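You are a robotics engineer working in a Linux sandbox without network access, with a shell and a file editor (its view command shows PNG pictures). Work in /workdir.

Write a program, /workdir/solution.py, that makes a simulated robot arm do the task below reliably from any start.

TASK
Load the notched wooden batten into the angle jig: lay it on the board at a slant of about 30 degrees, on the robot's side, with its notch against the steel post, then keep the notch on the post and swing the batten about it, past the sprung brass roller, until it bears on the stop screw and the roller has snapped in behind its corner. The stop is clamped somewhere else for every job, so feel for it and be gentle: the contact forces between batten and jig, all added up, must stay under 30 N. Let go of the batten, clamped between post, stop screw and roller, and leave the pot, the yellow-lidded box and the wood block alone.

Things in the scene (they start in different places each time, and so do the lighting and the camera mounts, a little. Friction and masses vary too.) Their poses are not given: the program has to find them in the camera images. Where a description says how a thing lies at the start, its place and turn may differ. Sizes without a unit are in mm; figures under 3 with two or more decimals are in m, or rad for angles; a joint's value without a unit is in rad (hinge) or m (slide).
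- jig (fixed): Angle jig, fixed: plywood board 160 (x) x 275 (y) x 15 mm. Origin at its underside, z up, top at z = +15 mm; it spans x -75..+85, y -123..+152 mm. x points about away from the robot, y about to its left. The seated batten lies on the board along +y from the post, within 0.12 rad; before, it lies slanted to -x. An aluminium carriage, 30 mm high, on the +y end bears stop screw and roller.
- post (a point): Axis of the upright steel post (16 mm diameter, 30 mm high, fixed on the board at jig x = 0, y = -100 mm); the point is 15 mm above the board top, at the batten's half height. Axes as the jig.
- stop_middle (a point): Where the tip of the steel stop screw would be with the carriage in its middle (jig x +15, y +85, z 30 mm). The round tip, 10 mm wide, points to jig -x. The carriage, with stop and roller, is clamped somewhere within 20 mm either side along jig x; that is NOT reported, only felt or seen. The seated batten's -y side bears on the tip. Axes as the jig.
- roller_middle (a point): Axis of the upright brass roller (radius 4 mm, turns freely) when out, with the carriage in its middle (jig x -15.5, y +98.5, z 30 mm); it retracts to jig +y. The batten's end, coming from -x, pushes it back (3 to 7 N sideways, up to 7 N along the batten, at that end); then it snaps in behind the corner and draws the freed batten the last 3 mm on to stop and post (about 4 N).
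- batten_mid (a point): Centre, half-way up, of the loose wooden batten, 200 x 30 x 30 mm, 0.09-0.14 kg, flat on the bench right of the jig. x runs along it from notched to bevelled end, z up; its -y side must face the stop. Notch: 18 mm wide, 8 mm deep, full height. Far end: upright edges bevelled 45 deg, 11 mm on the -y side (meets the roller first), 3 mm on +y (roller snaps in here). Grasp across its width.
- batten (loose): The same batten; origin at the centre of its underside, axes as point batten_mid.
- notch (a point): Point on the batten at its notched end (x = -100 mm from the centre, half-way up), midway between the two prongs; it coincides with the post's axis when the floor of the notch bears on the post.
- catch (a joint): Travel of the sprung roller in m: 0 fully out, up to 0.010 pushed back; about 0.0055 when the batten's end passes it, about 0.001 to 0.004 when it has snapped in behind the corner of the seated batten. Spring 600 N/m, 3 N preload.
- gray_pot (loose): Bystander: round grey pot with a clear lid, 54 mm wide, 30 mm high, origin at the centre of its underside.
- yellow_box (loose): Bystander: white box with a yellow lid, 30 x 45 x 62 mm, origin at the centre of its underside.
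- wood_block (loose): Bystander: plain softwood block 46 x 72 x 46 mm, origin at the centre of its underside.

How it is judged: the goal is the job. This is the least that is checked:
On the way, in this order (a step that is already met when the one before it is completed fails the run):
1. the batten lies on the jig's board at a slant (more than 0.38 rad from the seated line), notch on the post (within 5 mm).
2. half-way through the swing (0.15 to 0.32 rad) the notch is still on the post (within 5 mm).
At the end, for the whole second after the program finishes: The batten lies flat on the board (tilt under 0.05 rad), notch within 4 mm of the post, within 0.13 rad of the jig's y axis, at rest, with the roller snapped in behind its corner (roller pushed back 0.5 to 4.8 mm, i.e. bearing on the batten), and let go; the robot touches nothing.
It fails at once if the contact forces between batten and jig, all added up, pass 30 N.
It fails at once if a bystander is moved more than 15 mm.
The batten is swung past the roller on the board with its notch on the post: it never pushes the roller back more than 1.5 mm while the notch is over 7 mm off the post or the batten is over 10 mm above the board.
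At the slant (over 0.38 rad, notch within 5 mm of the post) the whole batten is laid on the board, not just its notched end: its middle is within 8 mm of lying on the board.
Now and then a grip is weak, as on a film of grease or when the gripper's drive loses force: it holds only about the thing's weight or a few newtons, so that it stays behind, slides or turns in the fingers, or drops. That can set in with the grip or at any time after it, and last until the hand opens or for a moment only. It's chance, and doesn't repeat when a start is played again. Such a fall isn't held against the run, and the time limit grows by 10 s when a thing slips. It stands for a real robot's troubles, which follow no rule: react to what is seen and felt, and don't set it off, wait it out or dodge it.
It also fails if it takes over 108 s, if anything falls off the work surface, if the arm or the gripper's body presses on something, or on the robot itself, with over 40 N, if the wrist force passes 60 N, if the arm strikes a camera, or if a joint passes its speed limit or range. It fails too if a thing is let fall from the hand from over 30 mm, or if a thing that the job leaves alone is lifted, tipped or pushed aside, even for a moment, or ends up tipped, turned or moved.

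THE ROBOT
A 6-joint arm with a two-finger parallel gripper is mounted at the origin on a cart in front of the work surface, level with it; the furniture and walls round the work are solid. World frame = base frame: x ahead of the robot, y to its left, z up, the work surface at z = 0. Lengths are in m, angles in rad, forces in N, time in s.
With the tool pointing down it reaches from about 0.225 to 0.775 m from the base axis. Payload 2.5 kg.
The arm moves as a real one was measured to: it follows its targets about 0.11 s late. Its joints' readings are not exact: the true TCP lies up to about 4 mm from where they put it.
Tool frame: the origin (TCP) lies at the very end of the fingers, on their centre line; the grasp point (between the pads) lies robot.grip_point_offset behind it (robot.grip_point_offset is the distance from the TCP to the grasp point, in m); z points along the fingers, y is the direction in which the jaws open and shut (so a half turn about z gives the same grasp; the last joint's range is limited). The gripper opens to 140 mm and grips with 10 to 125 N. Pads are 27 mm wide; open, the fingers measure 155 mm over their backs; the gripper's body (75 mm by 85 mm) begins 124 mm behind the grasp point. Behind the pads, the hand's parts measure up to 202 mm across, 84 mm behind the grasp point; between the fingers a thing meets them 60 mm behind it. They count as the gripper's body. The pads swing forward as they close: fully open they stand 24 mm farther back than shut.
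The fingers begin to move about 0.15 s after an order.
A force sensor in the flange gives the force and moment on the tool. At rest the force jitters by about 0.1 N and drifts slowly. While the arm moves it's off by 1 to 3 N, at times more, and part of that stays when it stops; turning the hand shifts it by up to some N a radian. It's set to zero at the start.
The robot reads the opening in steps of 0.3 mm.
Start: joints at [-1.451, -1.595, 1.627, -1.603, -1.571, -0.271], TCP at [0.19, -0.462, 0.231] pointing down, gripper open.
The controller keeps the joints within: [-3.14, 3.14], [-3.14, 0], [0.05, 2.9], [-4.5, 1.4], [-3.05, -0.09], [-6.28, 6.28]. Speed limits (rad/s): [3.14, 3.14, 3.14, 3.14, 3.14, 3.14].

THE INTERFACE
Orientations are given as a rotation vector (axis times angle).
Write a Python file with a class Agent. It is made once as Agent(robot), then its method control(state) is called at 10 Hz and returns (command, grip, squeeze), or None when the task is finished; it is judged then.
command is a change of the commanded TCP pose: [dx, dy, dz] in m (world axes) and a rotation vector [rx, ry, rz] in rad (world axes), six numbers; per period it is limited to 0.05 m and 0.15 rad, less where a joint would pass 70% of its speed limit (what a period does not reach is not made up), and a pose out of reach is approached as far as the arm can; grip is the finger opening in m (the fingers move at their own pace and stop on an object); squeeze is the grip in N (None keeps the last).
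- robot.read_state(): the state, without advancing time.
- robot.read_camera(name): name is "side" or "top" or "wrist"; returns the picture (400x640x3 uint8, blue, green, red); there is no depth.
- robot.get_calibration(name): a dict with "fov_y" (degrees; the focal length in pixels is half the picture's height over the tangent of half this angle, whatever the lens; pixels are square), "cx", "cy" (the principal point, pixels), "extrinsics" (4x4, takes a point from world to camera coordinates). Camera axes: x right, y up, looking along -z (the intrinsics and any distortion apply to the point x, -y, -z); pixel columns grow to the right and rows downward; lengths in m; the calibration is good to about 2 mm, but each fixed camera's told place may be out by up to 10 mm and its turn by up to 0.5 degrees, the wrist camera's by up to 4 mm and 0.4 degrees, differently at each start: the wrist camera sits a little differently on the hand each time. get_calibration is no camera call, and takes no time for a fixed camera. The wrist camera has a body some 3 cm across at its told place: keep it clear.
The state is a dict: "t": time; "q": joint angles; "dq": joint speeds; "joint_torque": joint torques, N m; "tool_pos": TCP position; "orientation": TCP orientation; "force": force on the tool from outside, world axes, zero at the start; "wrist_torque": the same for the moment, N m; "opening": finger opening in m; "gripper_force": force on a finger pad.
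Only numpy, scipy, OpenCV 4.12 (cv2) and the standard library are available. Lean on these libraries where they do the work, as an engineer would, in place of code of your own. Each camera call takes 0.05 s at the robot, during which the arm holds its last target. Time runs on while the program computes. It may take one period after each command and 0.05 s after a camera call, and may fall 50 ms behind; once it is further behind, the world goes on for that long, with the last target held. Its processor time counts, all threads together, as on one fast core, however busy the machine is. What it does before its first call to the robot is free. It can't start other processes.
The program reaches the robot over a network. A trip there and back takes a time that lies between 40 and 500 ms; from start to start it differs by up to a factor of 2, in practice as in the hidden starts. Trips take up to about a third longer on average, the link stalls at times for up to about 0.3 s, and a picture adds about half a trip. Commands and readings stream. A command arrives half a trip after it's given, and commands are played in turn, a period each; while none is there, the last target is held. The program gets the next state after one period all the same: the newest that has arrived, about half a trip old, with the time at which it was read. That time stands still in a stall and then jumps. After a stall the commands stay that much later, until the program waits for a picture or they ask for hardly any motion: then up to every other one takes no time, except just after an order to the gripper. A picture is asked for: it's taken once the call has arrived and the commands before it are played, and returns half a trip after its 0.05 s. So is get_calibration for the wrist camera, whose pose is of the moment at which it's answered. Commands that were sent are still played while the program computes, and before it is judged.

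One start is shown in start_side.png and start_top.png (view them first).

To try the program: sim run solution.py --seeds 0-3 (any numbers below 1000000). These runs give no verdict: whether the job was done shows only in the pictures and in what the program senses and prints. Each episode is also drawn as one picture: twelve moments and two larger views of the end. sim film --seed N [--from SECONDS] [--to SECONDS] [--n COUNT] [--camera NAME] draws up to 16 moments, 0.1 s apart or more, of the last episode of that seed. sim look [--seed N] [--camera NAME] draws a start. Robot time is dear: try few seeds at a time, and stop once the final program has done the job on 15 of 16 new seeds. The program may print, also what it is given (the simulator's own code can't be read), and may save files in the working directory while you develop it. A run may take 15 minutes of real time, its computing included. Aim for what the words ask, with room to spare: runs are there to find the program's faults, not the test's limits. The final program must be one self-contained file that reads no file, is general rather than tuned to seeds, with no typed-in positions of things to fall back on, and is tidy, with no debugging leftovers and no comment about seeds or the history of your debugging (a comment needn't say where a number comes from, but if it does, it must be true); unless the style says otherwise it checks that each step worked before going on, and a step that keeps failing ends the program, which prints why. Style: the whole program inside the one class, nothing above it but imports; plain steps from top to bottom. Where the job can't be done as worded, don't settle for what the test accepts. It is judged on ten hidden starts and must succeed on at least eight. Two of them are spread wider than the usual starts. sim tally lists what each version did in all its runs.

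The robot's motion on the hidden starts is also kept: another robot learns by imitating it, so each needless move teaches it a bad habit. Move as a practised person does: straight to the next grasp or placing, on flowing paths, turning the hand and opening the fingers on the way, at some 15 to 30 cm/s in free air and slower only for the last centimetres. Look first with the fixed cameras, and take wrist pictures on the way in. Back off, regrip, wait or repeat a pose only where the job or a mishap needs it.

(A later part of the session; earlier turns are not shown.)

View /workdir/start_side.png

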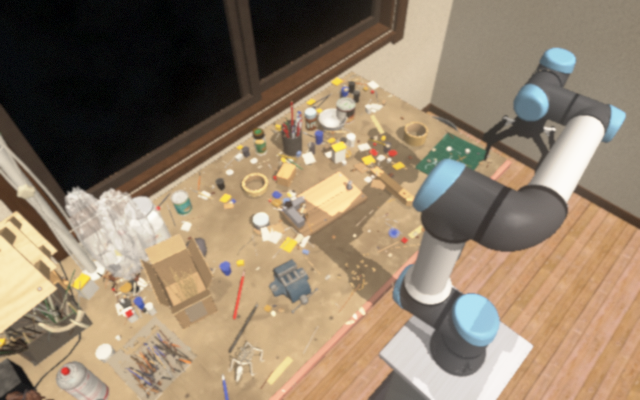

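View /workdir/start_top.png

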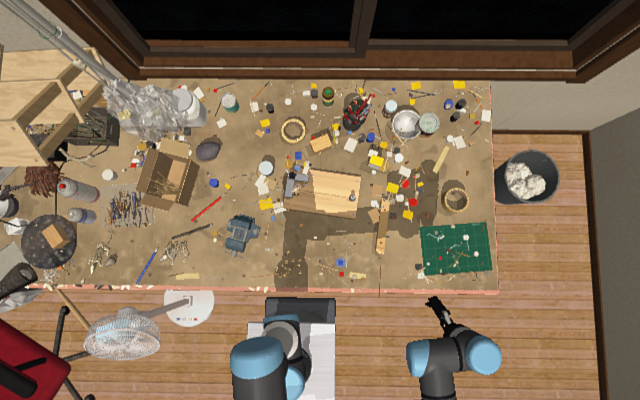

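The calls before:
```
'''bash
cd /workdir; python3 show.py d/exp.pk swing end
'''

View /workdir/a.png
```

```text
{'jig': array([ 0.5257, -0.0994, -0.1593]), 'sh': np.float64(0.006852864777188992), 'seat': np.float64(-1.7671794661989983), 'n': array([0.0999, 0.    ]), 'post': array([ 0.509, -0.197])}
swing  27.23 p  474.0 -105.3   23.0 -1.206 e  0.27  1.00  0.14 -10.1 F  -0.6   0.2  -0.3 T  0.06  0.58  0.04 28.1 40.4
swing  27.69 p  474.0 -105.3   23.0 -1.206 e  0.29  1.98  0.13 -20.1 F  -0.7  -0.3  -0.3 T  0.09  0.48  0.04 28.1 40.4
swing  27.80 p  474.0 -105.3   23.0 -1.206 e  0.32  2.96  0.13 -30.1 F  -0.6  -0.2  -0.4 T  0.09  0.49  0.04 28.1 40.4
swing  27.86 p  474.0 -105.3   23.0 -1.206 e  0.35  3.94  0.14 -40.1 F  -0.7   0.1  -0.5 T  0.08  0.49  0.04 28.1 40.4
swing  27.98 p  474.5 -105.1   23.0 -1.213 e  0.36  4.31  0.14 -43.5 F  -1.0   0.2  -0.7 T -0.01  0.49  0.02 28.1 40.3
swing  28.09 p  475.4 -104.7   23.0 -1.223 e  0.36  4.34  0.15 -43.4 F  -1.5  -0.3  -0.9 T -0.13  0.50 -0.01 28.1 40.4
swing  28.18 p  476.2 -104.5   23.0 -1.231 e  0.36  4.53  0.15 -45.2 F  -1.1  -0.5  -0.6 T -0.21  0.51 -0.03 28.1 40.4
swing  28.30 p  477.3 -104.1   23.0 -1.243 e  0.35  4.32  0.16 -42.7 F  -1.0  -1.3  -0.3 T -0.25  0.49 -0.02 28.1 40.4
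swing  28.36 p  477.9 -103.9   23.0 -1.249 e  0.36  4.72  0.15 -46.8 F  -1.0  -1.1  -0.2 T -0.25  0.49 -0.03 28.1 40.4
swing  28.50 p  479.2 -103.5   23.0 -1.263 e  0.34  4.32  0.16 -42.7 F  -0.8  -0.6  -0.6 T -0.23  0.46 -0.02 28.1 40.4
swing  28.58 p  479.9 -103.2   23.0 -1.272 e  0.34  4.50  0.16 -44.5 F  -0.4  -0.5  -0.9 T -0.21  0.45 -0.02 28.1 40.4
swing  28.68 p  480.8 -103.0   23.0 -1.281 e  0.34  4.55  0.16 -45.0 F   0.0   0.0  -0.9 T -0.21  0.44 -0.02 28.1 40.4
swing  28.79 p  481.8 -102.7   23.0 -1.292 e  0.34  4.48  0.17 -44.3 F  -0.6  -0.2  -0.1 T -0.20  0.42 -0.02 28.1 40.4
swing  28.91 p  482.9 -102.4   23.0 -1.303 e  0.32  4.32  0.17 -42.6 F  -1.1  -0.8  -0.5 T -0.18  0.39 -0.03 28.1 40.4
swing  29.00 p  483.8 -102.1   23.0 -1.313 e  0.32  4.40  0.16 -43.5 F  -0.6  -0.6  -1.0 T -0.16  0.39 -0.03 28.1 40.3
swing  29.07 p  484.5 -102.0   23.0 -1.319 e  0.34  4.73  0.17 -46.8 F  -0.1  -0.6  -1.3 T -0.16  0.39 -0.03 28.1 40.3
swing  29.18 p  485.6 -101.7   23.0 -1.331 e  0.33  4.56  0.16 -45.2 F  -0.0  -0.9  -0.6 T -0.14  0.38 -0.02 28.1 40.3
swing  29.28 p  486.5 -101.5   23.0 -1.341 e  0.33  4.56  0.16 -45.2 F  -0.5  -1.4  -1.6 T -0.13  0.37 -0.02 28.1 40.3
swing  29.40 p  487.6 -101.2   23.0 -1.353 e  0.31  4.40  0.16 -43.5 F  -0.7  -1.1  -1.0 T -0.13  0.37 -0.02 28.1 40.3
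swing  29.50 p  488.6 -101.0   23.0 -1.363 e  0.31  4.40  0.17 -43.5 F  -0.4  -0.8  -0.5 T -0.15  0.37 -0.01 28.1 40.3
swing  29.56 p  489.2 -100.9   23.0 -1.368 e  0.32  4.81  0.16 -47.7 F  -0.7  -1.1  -0.3 T -0.13  0.35 -0.03 28.1 40.3
swing  29.70 p  490.5 -100.6   23.0 -1.383 e  0.30  4.40  0.16 -43.5 F  -0.6  -0.7  -1.2 T -0.14  0.35 -0.02 28.1 40.3
swing  29.79 p  491.4 -100.5   23.0 -1.392 e  0.31  4.48  0.16 -44.3 F  -0.3  -1.3  -1.3 T -0.13  0.35 -0.01 28.1 40.3
swing  29.88 p  492.2 -100.3   23.0 -1.400 e  0.31  4.65  0.16 -46.0 F   0.3  -1.8  -1.1 T -0.12  0.35 -0.01 28.1 40.3
swing  29.99 p  493.3 -100.1   23.0 -1.412 e  0.30  4.48  0.16 -44.3 F   0.5  -1.5  -1.1 T -0.13  0.35 -0.01 28.1 40.3
swing  30.10 p  494.4 -100.0   23.0 -1.423 e  0.30  4.40  0.16 -43.5 F  -0.1  -0.9  -1.7 T -0.14  0.34 -0.02 28.1 40.3
swing  30.20 p  495.4  -99.8   23.0 -1.433 e  0.29  4.40  0.16 -43.5 F  -0.6  -0.8  -1.3 T -0.14  0.33 -0.03 28.1 40.3
swing  30.29 p  496.3  -99.7   23.0 -1.442 e  0.29  4.49  0.16 -44.3 F  -0.6  -0.8  -1.3 T -0.14  0.32 -0.02 28.1 40.3
swing  30.39 p  497.2  -99.6   23.0 -1.452 e  0.29  4.48  0.16 -44.3 F  -0.7  -0.8  -1.0 T -0.13  0.32 -0.02 28.1 40.3
swing  30.50 p  498.3  -99.5   23.0 -1.463 e  0.29  4.41  0.16 -43.5 F  -0.2  -1.2  -1.4 T -0.13  0.33 -0.02 28.1 40.3
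swing  30.60 p  499.3  -99.4   23.0 -1.473 e  0.28  4.40  0.15 -43.5 F  -0.5  -0.8  -1.6 T -0.13  0.34 -0.03 28.1 40.3
swing  30.63 p  499.6  -99.3   23.0 -1.476 e  0.32  5.06  0.16 -50.2 F  -0.2  -1.8  -1.3 T -0.13  0.34 -0.02 28.1 40.3
swing  30.63 p  499.6  -99.3   23.0 -1.476 e  0.37  6.04  0.16 -60.2 F  -0.2  -1.8  -1.3 T -0.13  0.34 -0.02 28.1 40.3
swing  30.87 p  501.9  -99.1   23.0 -1.499 e  0.30  4.73  0.15 -46.9 F  -0.1  -1.0  -1.2 T -0.11  0.33 -0.03 28.1 40.3
swing  30.99 p  502.5  -99.1   23.0 -1.505 e  0.32  5.11  0.16 -50.9 F   0.5  -0.9  -1.4 T -0.13  0.34 -0.01 28.1 40.3
swing  31.06 p  502.6  -99.1   23.0 -1.507 e  0.36  5.96  0.16 -59.4 F   0.2  -0.6  -1.2 T -0.12  0.32 -0.00 28.1 40.3
swing  31.19 p  503.6  -99.0   23.0 -1.517 e  0.37  5.93  0.15 -59.0 F   0.1  -1.4  -1.2 T -0.13  0.33 -0.01 28.1 40.3
swing  31.30 p  504.6  -99.0   23.0 -1.528 e  0.36  5.87  0.15 -58.4 F   0.2  -0.5  -1.1 T -0.13  0.33 -0.02 28.1 40.3
swing  31.38 p  505.4  -98.9   23.0 -1.535 e  0.37  6.12  0.15 -61.0 F  -0.2  -0.5  -1.0 T -0.14  0.33 -0.02 28.1 40.3
swing  31.47 p  506.3  -98.9   23.0 -1.544 e  0.38  6.20  0.16 -61.8 F  -0.5  -0.5  -1.3 T -0.14  0.33 -0.02 28.1 40.3
swing  31.57 p  507.3  -98.9   23.0 -1.555 e  0.33  5.43  0.15 -54.0 F   0.2  -1.0  -2.0 T -0.12  0.34 -0.02 28.1 40.3
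swing  31.68 p  508.4  -98.9   23.0 -1.566 e  0.29  4.67  0.15 -46.2 F  -0.3  -0.8  -0.9 T -0.13  0.34 -0.02 28.1 40.3
swing  31.76 p  509.1  -98.9   23.0 -1.573 e  0.28  4.23  0.15 -41.7 F  -0.4  -0.9  -1.3 T -0.13  0.34 -0.02 28.1 40.3
swing  31.91 p  510.6  -98.9   23.0 -1.588 e  0.23  3.06  0.15 -29.7 F  -1.0  -1.3  -1.4 T -0.13  0.35 -0.02 28.1 40.3
swing  32.00 p  511.5  -98.9   23.0 -1.598 e  0.22  2.45  0.16 -23.5 F  -0.3  -1.6  -1.5 T -0.13  0.36 -0.03 28.1 40.3
swing  32.09 p  512.2  -98.9   23.0 -1.605 e  0.21  2.03  0.16 -19.3 F  -0.1  -1.4  -1.6 T -0.12  0.36 -0.02 28.1 40.3
swing  32.21 p  512.7  -98.9   23.0 -1.610 e  0.20  1.87  0.16 -17.5 F  -0.4  -1.1  -1.6 T -0.11  0.35 -0.02 28.1 40.3
swing  32.31 p  513.0  -99.0   23.0 -1.613 e  0.21  1.85  0.15 -17.4 F  -0.7  -0.8  -1.3 T -0.13  0.34 -0.02 28.1 40.3
swing  32.40 p  513.3  -99.0   23.0 -1.616 e  0.21  1.88  0.15 -17.6 F  -0.1  -1.2  -1.8 T -0.13  0.34 -0.02 28.1 40.3
swing  32.48 p  513.5  -99.0   23.0 -1.618 e  0.21  1.95  0.15 -18.3 F  -0.3  -1.5  -1.1 T -0.13  0.35 -0.01 28.1 40.3
swing  32.60 p  513.8  -99.0   23.0 -1.622 e  0.20  1.95  0.18 -17.6 F   0.1  -2.8  -0.3 T -0.55  0.33  0.09 28.1 40.4
swing  32.68 p  513.9  -99.0   22.9 -1.624 e  0.19  2.14  0.20 -18.3 F   0.2  -4.5   0.9 T -1.11  0.31  0.25 28.1 40.5
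swing  32.79 p  514.1  -99.0   22.9 -1.627 e  0.19  2.18  0.20 -18.1 F  -0.0  -4.4   1.0 T -1.22  0.30  0.30 28.1 40.5
swing  32.89 p  514.4  -99.0   22.9 -1.630 e  0.19  2.22  0.22 -18.1 F  -0.0  -5.1   1.1 T -1.30  0.29  0.32 28.1 40.5
swing  32.95 p  514.5  -99.1   22.9 -1.632 e  0.18  2.36  0.22 -19.4 F  -0.0  -5.3   1.6 T -1.39  0.29  0.34 28.1 40.6
swing  33.09 p  514.9  -99.1   22.9 -1.636 e  0.18  2.28  0.23 -18.2 F  -0.3  -5.7   1.8 T -1.55  0.27  0.37 28.1 40.6
swing  33.20 p  515.2  -99.1   22.9 -1.639 e  0.18  2.30  0.24 -17.9 F   0.1  -5.9   1.7 T -1.66  0.27  0.40 28.1 40.6
swing  33.27 p  515.4  -99.1   22.9 -1.641 e  0.19  2.42  0.25 -19.0 F   0.4  -6.3   2.1 T -1.74  0.27  0.43 28.1 40.6
swing  33.40 p  515.7  -99.1   22.9 -1.645 e  0.18  2.37  0.25 -18.0 F   0.3  -6.9   2.3 T -1.89  0.25  0.45 28.1 40.7
swing  33.47 p  515.9  -99.1   22.9 -1.647 e  0.18  2.49  0.27 -19.0 F   0.1  -6.6   2.0 T -1.92  0.25  0.48 28.1 40.6
swing  33.60 p  516.3  -99.2   22.9 -1.651 e  0.18  2.35  0.27 -17.9 F  -0.2  -5.9   1.4 T -1.60  0.22  0.34 28.1 40.5
swing  33.68 p  516.6  -99.2   22.9 -1.654 e  0.18  2.32  0.27 -18.3 F   0.6  -4.8   0.3 T -1.24  0.22  0.25 28.1 40.5
swing  33.77 p  517.0  -99.2   22.9 -1.657 e  0.19  2.26  0.26 -18.5 F   0.3  -3.4   0.1 T -0.90  0.21  0.14 28.1 40.4
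swing  33.89 p  517.4  -99.3   22.9 -1.660 e  0.18  2.12  0.26 -17.9 F   0.6  -2.7  -1.1 T -0.54  0.21  0.03 28.1 40.3
swing  33.97 p  517.7  -99.3   22.9 -1.663 e  0.18  2.15  0.25 -18.6 F   0.7  -1.5  -2.1 T -0.39  0.22  0.01 28.1 40.3
swing  34.10 p  518.1  -99.3   22.9 -1.667 e  0.18  2.04  0.26 -17.6 F   0.1  -1.2  -2.0 T -0.38  0.23 -0.01 28.1 40.3
swing  34.18 p  518.3  -99.3   22.9 -1.669 e  0.19  2.08  0.26 -18.1 F   0.3  -1.6  -2.3 T -0.34  0.21  0.01 28.1 40.3
swing  34.30 p  518.7  -99.4   22.9 -1.673 e  0.19  2.03  0.26 -17.6 F   0.3  -1.0  -2.3 T -0.34  0.21  0.01 28.1 40.3
swing  34.40 p  519.0  -99.4   22.9 -1.676 e  0.18  2.03  0.25 -17.6 F  -0.0  -1.2  -2.2 T -0.37  0.22  0.01 28.1 40.3
swing  34.47 p  519.2  -99.4   22.9 -1.678 e  0.19  2.13  0.26 -18.6 F   0.1  -0.8  -2.5 T -0.32  0.22  0.02 28.1 40.3
swing  34.60 p  519.6  -99.5   22.9 -1.682 e  0.19  2.02  0.26 -17.6 F   0.1  -1.4  -2.4 T -0.33  0.21  0.02 28.1 40.3
swing  34.70 p  519.9  -99.5   22.9 -1.685 e  0.18  2.03  0.26 -17.6 F   0.1  -1.5  -3.1 T -0.31  0.21  0.03 28.1 40.2
swing  34.80 p  520.2  -99.5   22.9 -1.688 e  0.19  2.03  0.26 -17.6 F   0.4  -1.4  -2.4 T -0.31  0.21  0.04 28.1 40.2
swing  34.88 p  520.4  -99.6   22.9 -1.690 e  0.18  2.08  0.26 -18.1 F   0.5  -1.8  -2.4 T -0.32  0.22  0.04 28.1 40.2
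swing  35.00 p  520.7  -99.6   22.9 -1.694 e  0.19  2.03  0.26 -17.6 F   0.5  -2.3  -1.9 T -0.32  0.22  0.05 28.1 40.2
swing  35.10 p  521.0  -99.6   22.9 -1.697 e  0.19  2.03  0.26 -17.6 F   0.4  -1.5  -2.4 T -0.30  0.22  0.06 28.1 40.2
swing  35.17 p  521.3  -99.7   22.9 -1.699 e  0.19  2.10  0.26 -18.4 F   0.1  -1.9  -2.9 T -0.32  0.22  0.05 28.1 40.2
swing  35.28 p  521.6  -99.7   22.9 -1.702 e  0.19  2.07  0.26 -18.1 F   0.5  -1.1  -2.1 T -0.32  0.22  0.06 28.1 40.2
swing  35.38 p  521.9  -99.7   22.9 -1.705 e  0.19  2.07  0.26 -18.2 F   0.6  -1.0  -2.3 T -0.28  0.22  0.06 28.1 40.2
swing  35.48 p  522.1  -99.8   22.9 -1.708 e  0.19  2.08  0.27 -18.2 F   0.4  -1.3  -2.3 T -0.32  0.24  0.06 28.1 40.2
swing  35.59 p  522.5  -99.8   22.9 -1.711 e  0.20  2.05  0.27 -17.9 F   0.4  -1.6  -2.5 T -0.32  0.23  0.07 28.1 40.2
swing  35.67 p  522.7  -99.8   22.9 -1.714 e  0.20  2.10  0.26 -18.4 F  -0.2  -1.0  -2.7 T -0.28  0.21  0.07 28.1 40.2
swing  35.77 p  523.0  -99.9   22.9 -1.717 e  0.20  2.11  0.27 -18.4 F  -0.1  -0.5  -2.1 T -0.32  0.23  0.07 28.1 40.2
swing  35.88 p  523.3  -99.9   22.9 -1.720 e  0.20  2.08  0.27 -18.2 F   0.0  -0.5  -2.4 T -0.32  0.23  0.07 28.1 40.2
swing  35.97 p  523.5 -100.0   22.9 -1.722 e  0.20  1.94  0.27 -16.7 F  -0.0  -0.8  -2.5 T -0.28  0.22  0.09 28.1 40.2
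swing  36.08 p  523.9 -100.0   22.9 -1.726 e  0.19  1.71  0.27 -14.4 F  -0.3  -1.1  -2.5 T -0.32  0.22  0.08 28.1 40.2
swing  36.18 p  524.2 -100.1   22.9 -1.729 e  0.19  1.49  0.27 -12.2 F  -0.5  -1.6  -2.6 T -0.30  0.24  0.09 28.1 40.2
swing  36.27 p  524.5 -100.1   22.9 -1.732 e  0.18  1.32  0.27 -10.4 F  -0.5  -1.8  -2.7 T -0.29  0.23  0.09 28.1 40.2
swing  36.39 p  524.8 -100.2   22.9 -1.735 e  0.19  1.07  0.27  -8.0 F  -0.5  -1.7  -2.8 T -0.28  0.23  0.10 28.1 40.2
swing  36.50 p  525.1 -100.2   22.9 -1.738 e  0.19  0.89  0.26  -6.3 F  -0.1  -1.4  -2.7 T -0.17  0.26  0.04 28.1 40.2
swing  36.59 p  525.2 -100.2   22.9 -1.739 e  0.18  0.84  0.26  -6.1 F  -0.0  -0.8  -2.7 T -0.04  0.25  0.02 28.1 40.2
swing  36.68 p  525.3 -100.3   22.9 -1.740 e  0.18  0.81  0.25  -6.1 F   0.3  -0.7  -3.3 T  0.06  0.25 -0.02 28.1 40.2
swing  36.79 p  525.5 -100.3   22.9 -1.741 e  0.19  0.76  0.24  -5.9 F  -0.3   0.1  -3.3 T  0.19  0.27 -0.07 28.1 40.1
swing  36.88 p  525.6 -100.3   22.9 -1.742 e  0.19  0.74  0.24  -6.0 F  -0.0   0.4  -3.5 T  0.34  0.28 -0.10 28.1 40.1
swing  36.99 p  525.8 -100.3   22.9 -1.743 e  0.18  0.69  0.23  -5.9 F  -0.2   0.9  -3.9 T  0.50  0.28 -0.15 28.1 40.1
swing  37.10 p  525.9 -100.4   23.0 -1.744 e  0.18  0.60  0.18  -5.7 F   0.1   1.4  -3.5 T  0.66  0.32 -0.22 28.1 40.1
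swing  37.18 p  526.1 -100.4   23.0 -1.745 e  0.18  0.57  0.17  -5.8 F  -0.0   2.4  -4.0 T  0.82  0.31 -0.27 28.1 40.1
swing  37.27 p  526.2 -100.4   23.0 -1.746 e  0.18  0.54  0.15  -6.0 F  -0.5   2.7  -4.2 T  0.96  0.33 -0.32 28.1 40.1
swing  37.40 p  526.4 -100.4   23.0 -1.748 e  0.18  0.44  0.13  -5.6 F  -1.2   2.7  -3.6 T  1.15  0.37 -0.39 28.1 40.1
swing  37.48 p  526.5 -100.5   23.0 -1.748 e  0.17  0.41  0.10  -5.7 F  -1.0   3.3  -4.2 T  1.24  0.38 -0.44 28.1 40.1
swing  37.57 p  526.6 -100.5   23.0 -1.749 e  0.18  0.41  0.10  -5.8 F  -0.5   3.2  -4.1 T  1.27  0.39 -0.42 28.1 40.1
swing  37.59 p  526.6 -100.5   23.0 -1.750 e  0.18  0.48  0.10  -6.6 F  -0.5   3.3  -4.0 T  1.26  0.39 -0.44 28.1 40.1
swing  37.78 p  526.8 -100.5   23.1 -1.751 e  0.18  0.39  0.10  -5.7 F  -0.7   3.5  -3.9 T  1.23  0.39 -0.41 28.1 40.1
swing  37.90 p  526.9 -100.5   23.1 -1.753 e  0.18  0.38  0.10  -5.5 F  -0.6   3.5  -3.1 T  1.23  0.40 -0.40 28.1 40.1
swing  37.99 p  527.0 -100.5   23.1 -1.753 e  0.19  0.41  0.10  -5.6 F  -0.4   2.7  -3.4 T  1.07  0.40 -0.37 28.1 40.1
swing  38.09 p  527.0 -100.6   23.0 -1.754 e  0.18  0.46  0.10  -5.7 F  -0.5   2.0  -2.8 T  0.86  0.39 -0.31 28.1 40.1
swing  38.21 p  527.1 -100.6   23.0 -1.756 e  0.19  0.51  0.11  -5.6 F  -0.7   1.2  -2.4 T  0.57  0.40 -0.23 28.1 40.2
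swing  38.26 p  527.1 -100.6   23.0 -1.756 e  0.19  0.59  0.12  -6.1 F  -0.2   1.3  -2.1 T  0.46  0.40 -0.20 28.1 40.2
swing  38.40 p  527.2 -100.6   23.0 -1.757 e  0.19  0.63  0.12  -5.8 F  -0.4   0.0  -0.9 T  0.10  0.38 -0.10 28.1 40.3
swing  38.50 p  527.2 -100.6   23.0 -1.758 e  0.19  0.69  0.12  -5.9 F  -0.3  -1.2  -0.4 T -0.17  0.38 -0.03 28.1 40.4
swing  38.55 p  527.2 -100.6   23.0 -1.759 e  0.19  0.78  0.12  -6.4 F  -0.3  -1.3   0.0 T -0.29  0.38  0.01 28.1 40.4
swing  38.69 p  527.3 -100.6   23.0 -1.760 e  0.19  0.82  0.12  -6.1 F  -0.1  -2.6   0.9 T -0.68  0.37  0.11 28.1 40.5
swing  38.79 p  527.3 -100.6   23.0 -1.761 e  0.19  0.89  0.14  -6.2 F  -0.3  -3.4   1.6 T -0.92  0.36  0.19 28.1 40.5
swing  38.89 p  527.3 -100.6   23.0 -1.762 e  0.19  0.95  0.14  -6.3 F  -0.5  -3.8   1.6 T -1.15  0.35  0.27 28.1 40.6
swing  38.99 p  527.4 -100.6   23.0 -1.763 e  0.19  1.02  0.16  -6.3 F  -0.3  -4.7   2.6 T -1.41  0.34  0.35 28.1 40.7
swing  39.09 p  527.4 -100.6   23.0 -1.764 e  0.20  1.08  0.16  -6.4 F  -0.3  -5.1   2.8 T -1.63  0.32  0.44 28.1 40.7
swing  39.18 p  527.4 -100.6   23.0 -1.765 e  0.19  1.15  0.18  -6.6 F  -0.7  -6.1   3.5 T -1.86  0.31  0.51 28.1 40.8
swing  39.24 p  527.4 -100.6   23.0 -1.765 e  0.19  1.23  0.19  -7.0 F   0.0  -6.5   3.4 T -1.94  0.29  0.55 28.1 40.8
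end    39.39 p  527.5 -100.6   22.9 -1.766 e  0.19  1.18  0.22  -5.6 F   0.0  -7.6   3.9 T -2.25  0.27  0.67 28.1 40.8
end    39.50 p  527.5 -100.6   22.9 -1.768 e  0.19  1.15  0.24  -4.6 F   0.5  -8.3   4.3 T -2.57  0.27  0.75 28.1 41.0
end    39.59 p  527.5 -100.6   22.9 -1.768 e  0.19  1.12  0.24  -3.8 F   0.5  -8.9   4.9 T -2.81  0.26  0.82 28.1 41.0
end    39.70 p  527.6 -100.6   22.9 -1.769 e  0.19  1.09  0.25  -2.7 F   0.5  -9.9   5.6 T -3.10  0.25  0.89 28.1 41.2
end    39.80 p  527.6 -100.6   22.9 -1.770 e  0.19  1.06  0.26  -1.8 F   0.8 -10.8   6.3 T -3.39  0.24  0.95 28.1 41.3
end    39.90 p  527.6 -100.7   22.9 -1.771 e  0.19  1.04  0.26  -1.2 F   0.4 -11.5   6.5 T -3.51  0.22  0.98 28.1 41.4
end    40.00 p  527.6 -100.7   22.9 -1.771 e  0.18  1.04  0.26  -1.1 F   0.7 -11.1   6.3 T -3.53  0.21  0.99 28.1 41.4
end    40.10 p  527.6 -100.7   22.9 -1.771 e  0.19  1.04  0.26  -1.0 F   0.5 -11.5   6.7 T -3.53  0.22  1.00 28.1 41.4
end    40.16 p  527.6 -100.7   22.9 -1.771 e  0.18  1.04  0.26  -1.0 F   0.8 -11.2   6.6 T -3.53  0.21  1.00 28.1 41.4
end    40.30 p  527.6 -100.7   22.9 -1.771 e  0.18  1.04  0.26  -1.0 F   0.5 -11.3   6.1 T -3.53  0.21  1.00 28.1 41.4
end    40.38 p  527.6 -100.7   22.9 -1.771 e  0.18  1.04  0.26  -1.0 F   0.5 -11.3   6.5 T -3.53  0.21  0.99 28.1 41.4
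end    40.92 p  527.6 -100.7   22.9 -1.771 e  0.18  1.04  0.26  -1.0 F   0.6 -11.2   6.6 T -3.53  0.22  1.00 28.1 41.4
end    41.02 p  527.6 -100.7   22.9 -1.771 e  0.18  1.04  0.26  -1.0 F   0.5 -11.3   6.1 T -3.52  0.21  1.00 28.1 41.4
end    41.08 p  527.6 -100.7   22.9 -1.771 e  0.18  1.04  0.26  -1.0 F   0.7 -11.1   6.4 T -3.54  0.21  1.00 28.1 41.4
end    41.23 p  528.4 -100.9   23.1 -1.772 e  0.06  0.22  0.08  -0.1 F   0.7  -0.6   0.7 T  0.02 -0.01  0.01 42.0  0.0
end    41.32 p  528.6 -101.0   23.2 -1.772 e  0.01  0.00 -0.00  -0.0 F   0.6  -0.8   0.1 T -0.00 -0.00 -0.00 59.7  0.0
end    41.41 p  528.6 -101.0   23.1 -1.772 e  0.00  0.00  0.00  -0.0 F   0.7  -0.6  -0.1 T  0.00  0.00  0.01 60.0  0.0
end    41.50 p  528.6 -101.0   23.1 -1.772 e  0.00  0.00  0.00  -0.0 F   0.5  -0.5  -0.1 T -0.01 -0.00  0.01 60.0  0.0
end    41.62 p  528.6 -101.0   23.1 -1.772 e  0.00  0.01  2.21  -0.0 F   0.6  -0.4   0.1 T -0.01 -0.01  0.01 60.0  0.0
end    41.73 p  528.6 -101.0   23.1 -1.772 e  0.00  0.00  8.60  -0.0 F   0.7  -0.4   0.2 T -0.00 -0.00  0.00 60.0  0.0
end    41.83 p  528.6 -101.0   23.1 -1.772 e  0.00  0.00 18.55  -0.0 F   0.6  -0.7  -0.1 T  0.01 -0.01  0.00 60.0  0.0
end    41.92 p  528.5 -101.0   23.4 -1.772 e  0.02  0.09 30.89   0.0 F   0.2  -0.6   0.0 T  0.00 -0.01  0.01 60.0  0.0
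end    42.01 p  528.5 -101.0   25.1 -1.772 e  0.03  0.14 43.02   0.0 F   0.7  -0.9  -0.6 T -0.01 -0.00  0.01 60.0  0.0
end    42.12 p  528.5 -101.0   31.7 -1.772 e  0.03  0.16 50.36   0.0 F   0.9  -0.8  -0.5 T -0.00  0.00  0.02 60.0  0.0
end    42.23 p  528.5 -101.0   41.2 -1.772 e  0.01  0.09 53.44   0.0 F   1.0   0.2  -0.7 T -0.01 -0.00  0.02 60.0  0.0
end    42.33 p  528.6 -101.0   53.3 -1.772 e  0.00  0.00 51.30  -0.0 F   1.6  -0.2   0.3 T  0.01  0.00  0.02 60.0  0.0
end    42.36 p  528.6 -101.1   57.7 -1.772 e -0.01 -0.02 53.27   0.0 F   1.2   0.8   0.3 T -0.00 -0.01  0.01 60.0  0.0
end    42.52 p  528.7 -101.1   79.4 -1.772 e -0.03 -0.14 33.75  -0.0 F   1.4   0.1   0.6 T -0.01  0.00  0.03 60.0  0.0
end    42.58 p  528.8 -101.1   86.9 -1.772 e -0.04 -0.16 26.23  -0.0 F   0.8  -0.0   0.9 T -0.02  0.01  0.02 60.0  0.0
end    42.72 p  528.6 -101.0   99.0 -1.772 e -0.00 -0.02 14.15  -0.0 F   1.1  -1.3  -0.8 T -0.01  0.00  0.01 60.0  0.0
end    42.82 p  528.7 -101.1  106.9 -1.772 e -0.02 -0.11  6.28  -0.0 F   1.2  -0.4   0.2 T -0.01  0.00  0.03 60.0  0.0
```

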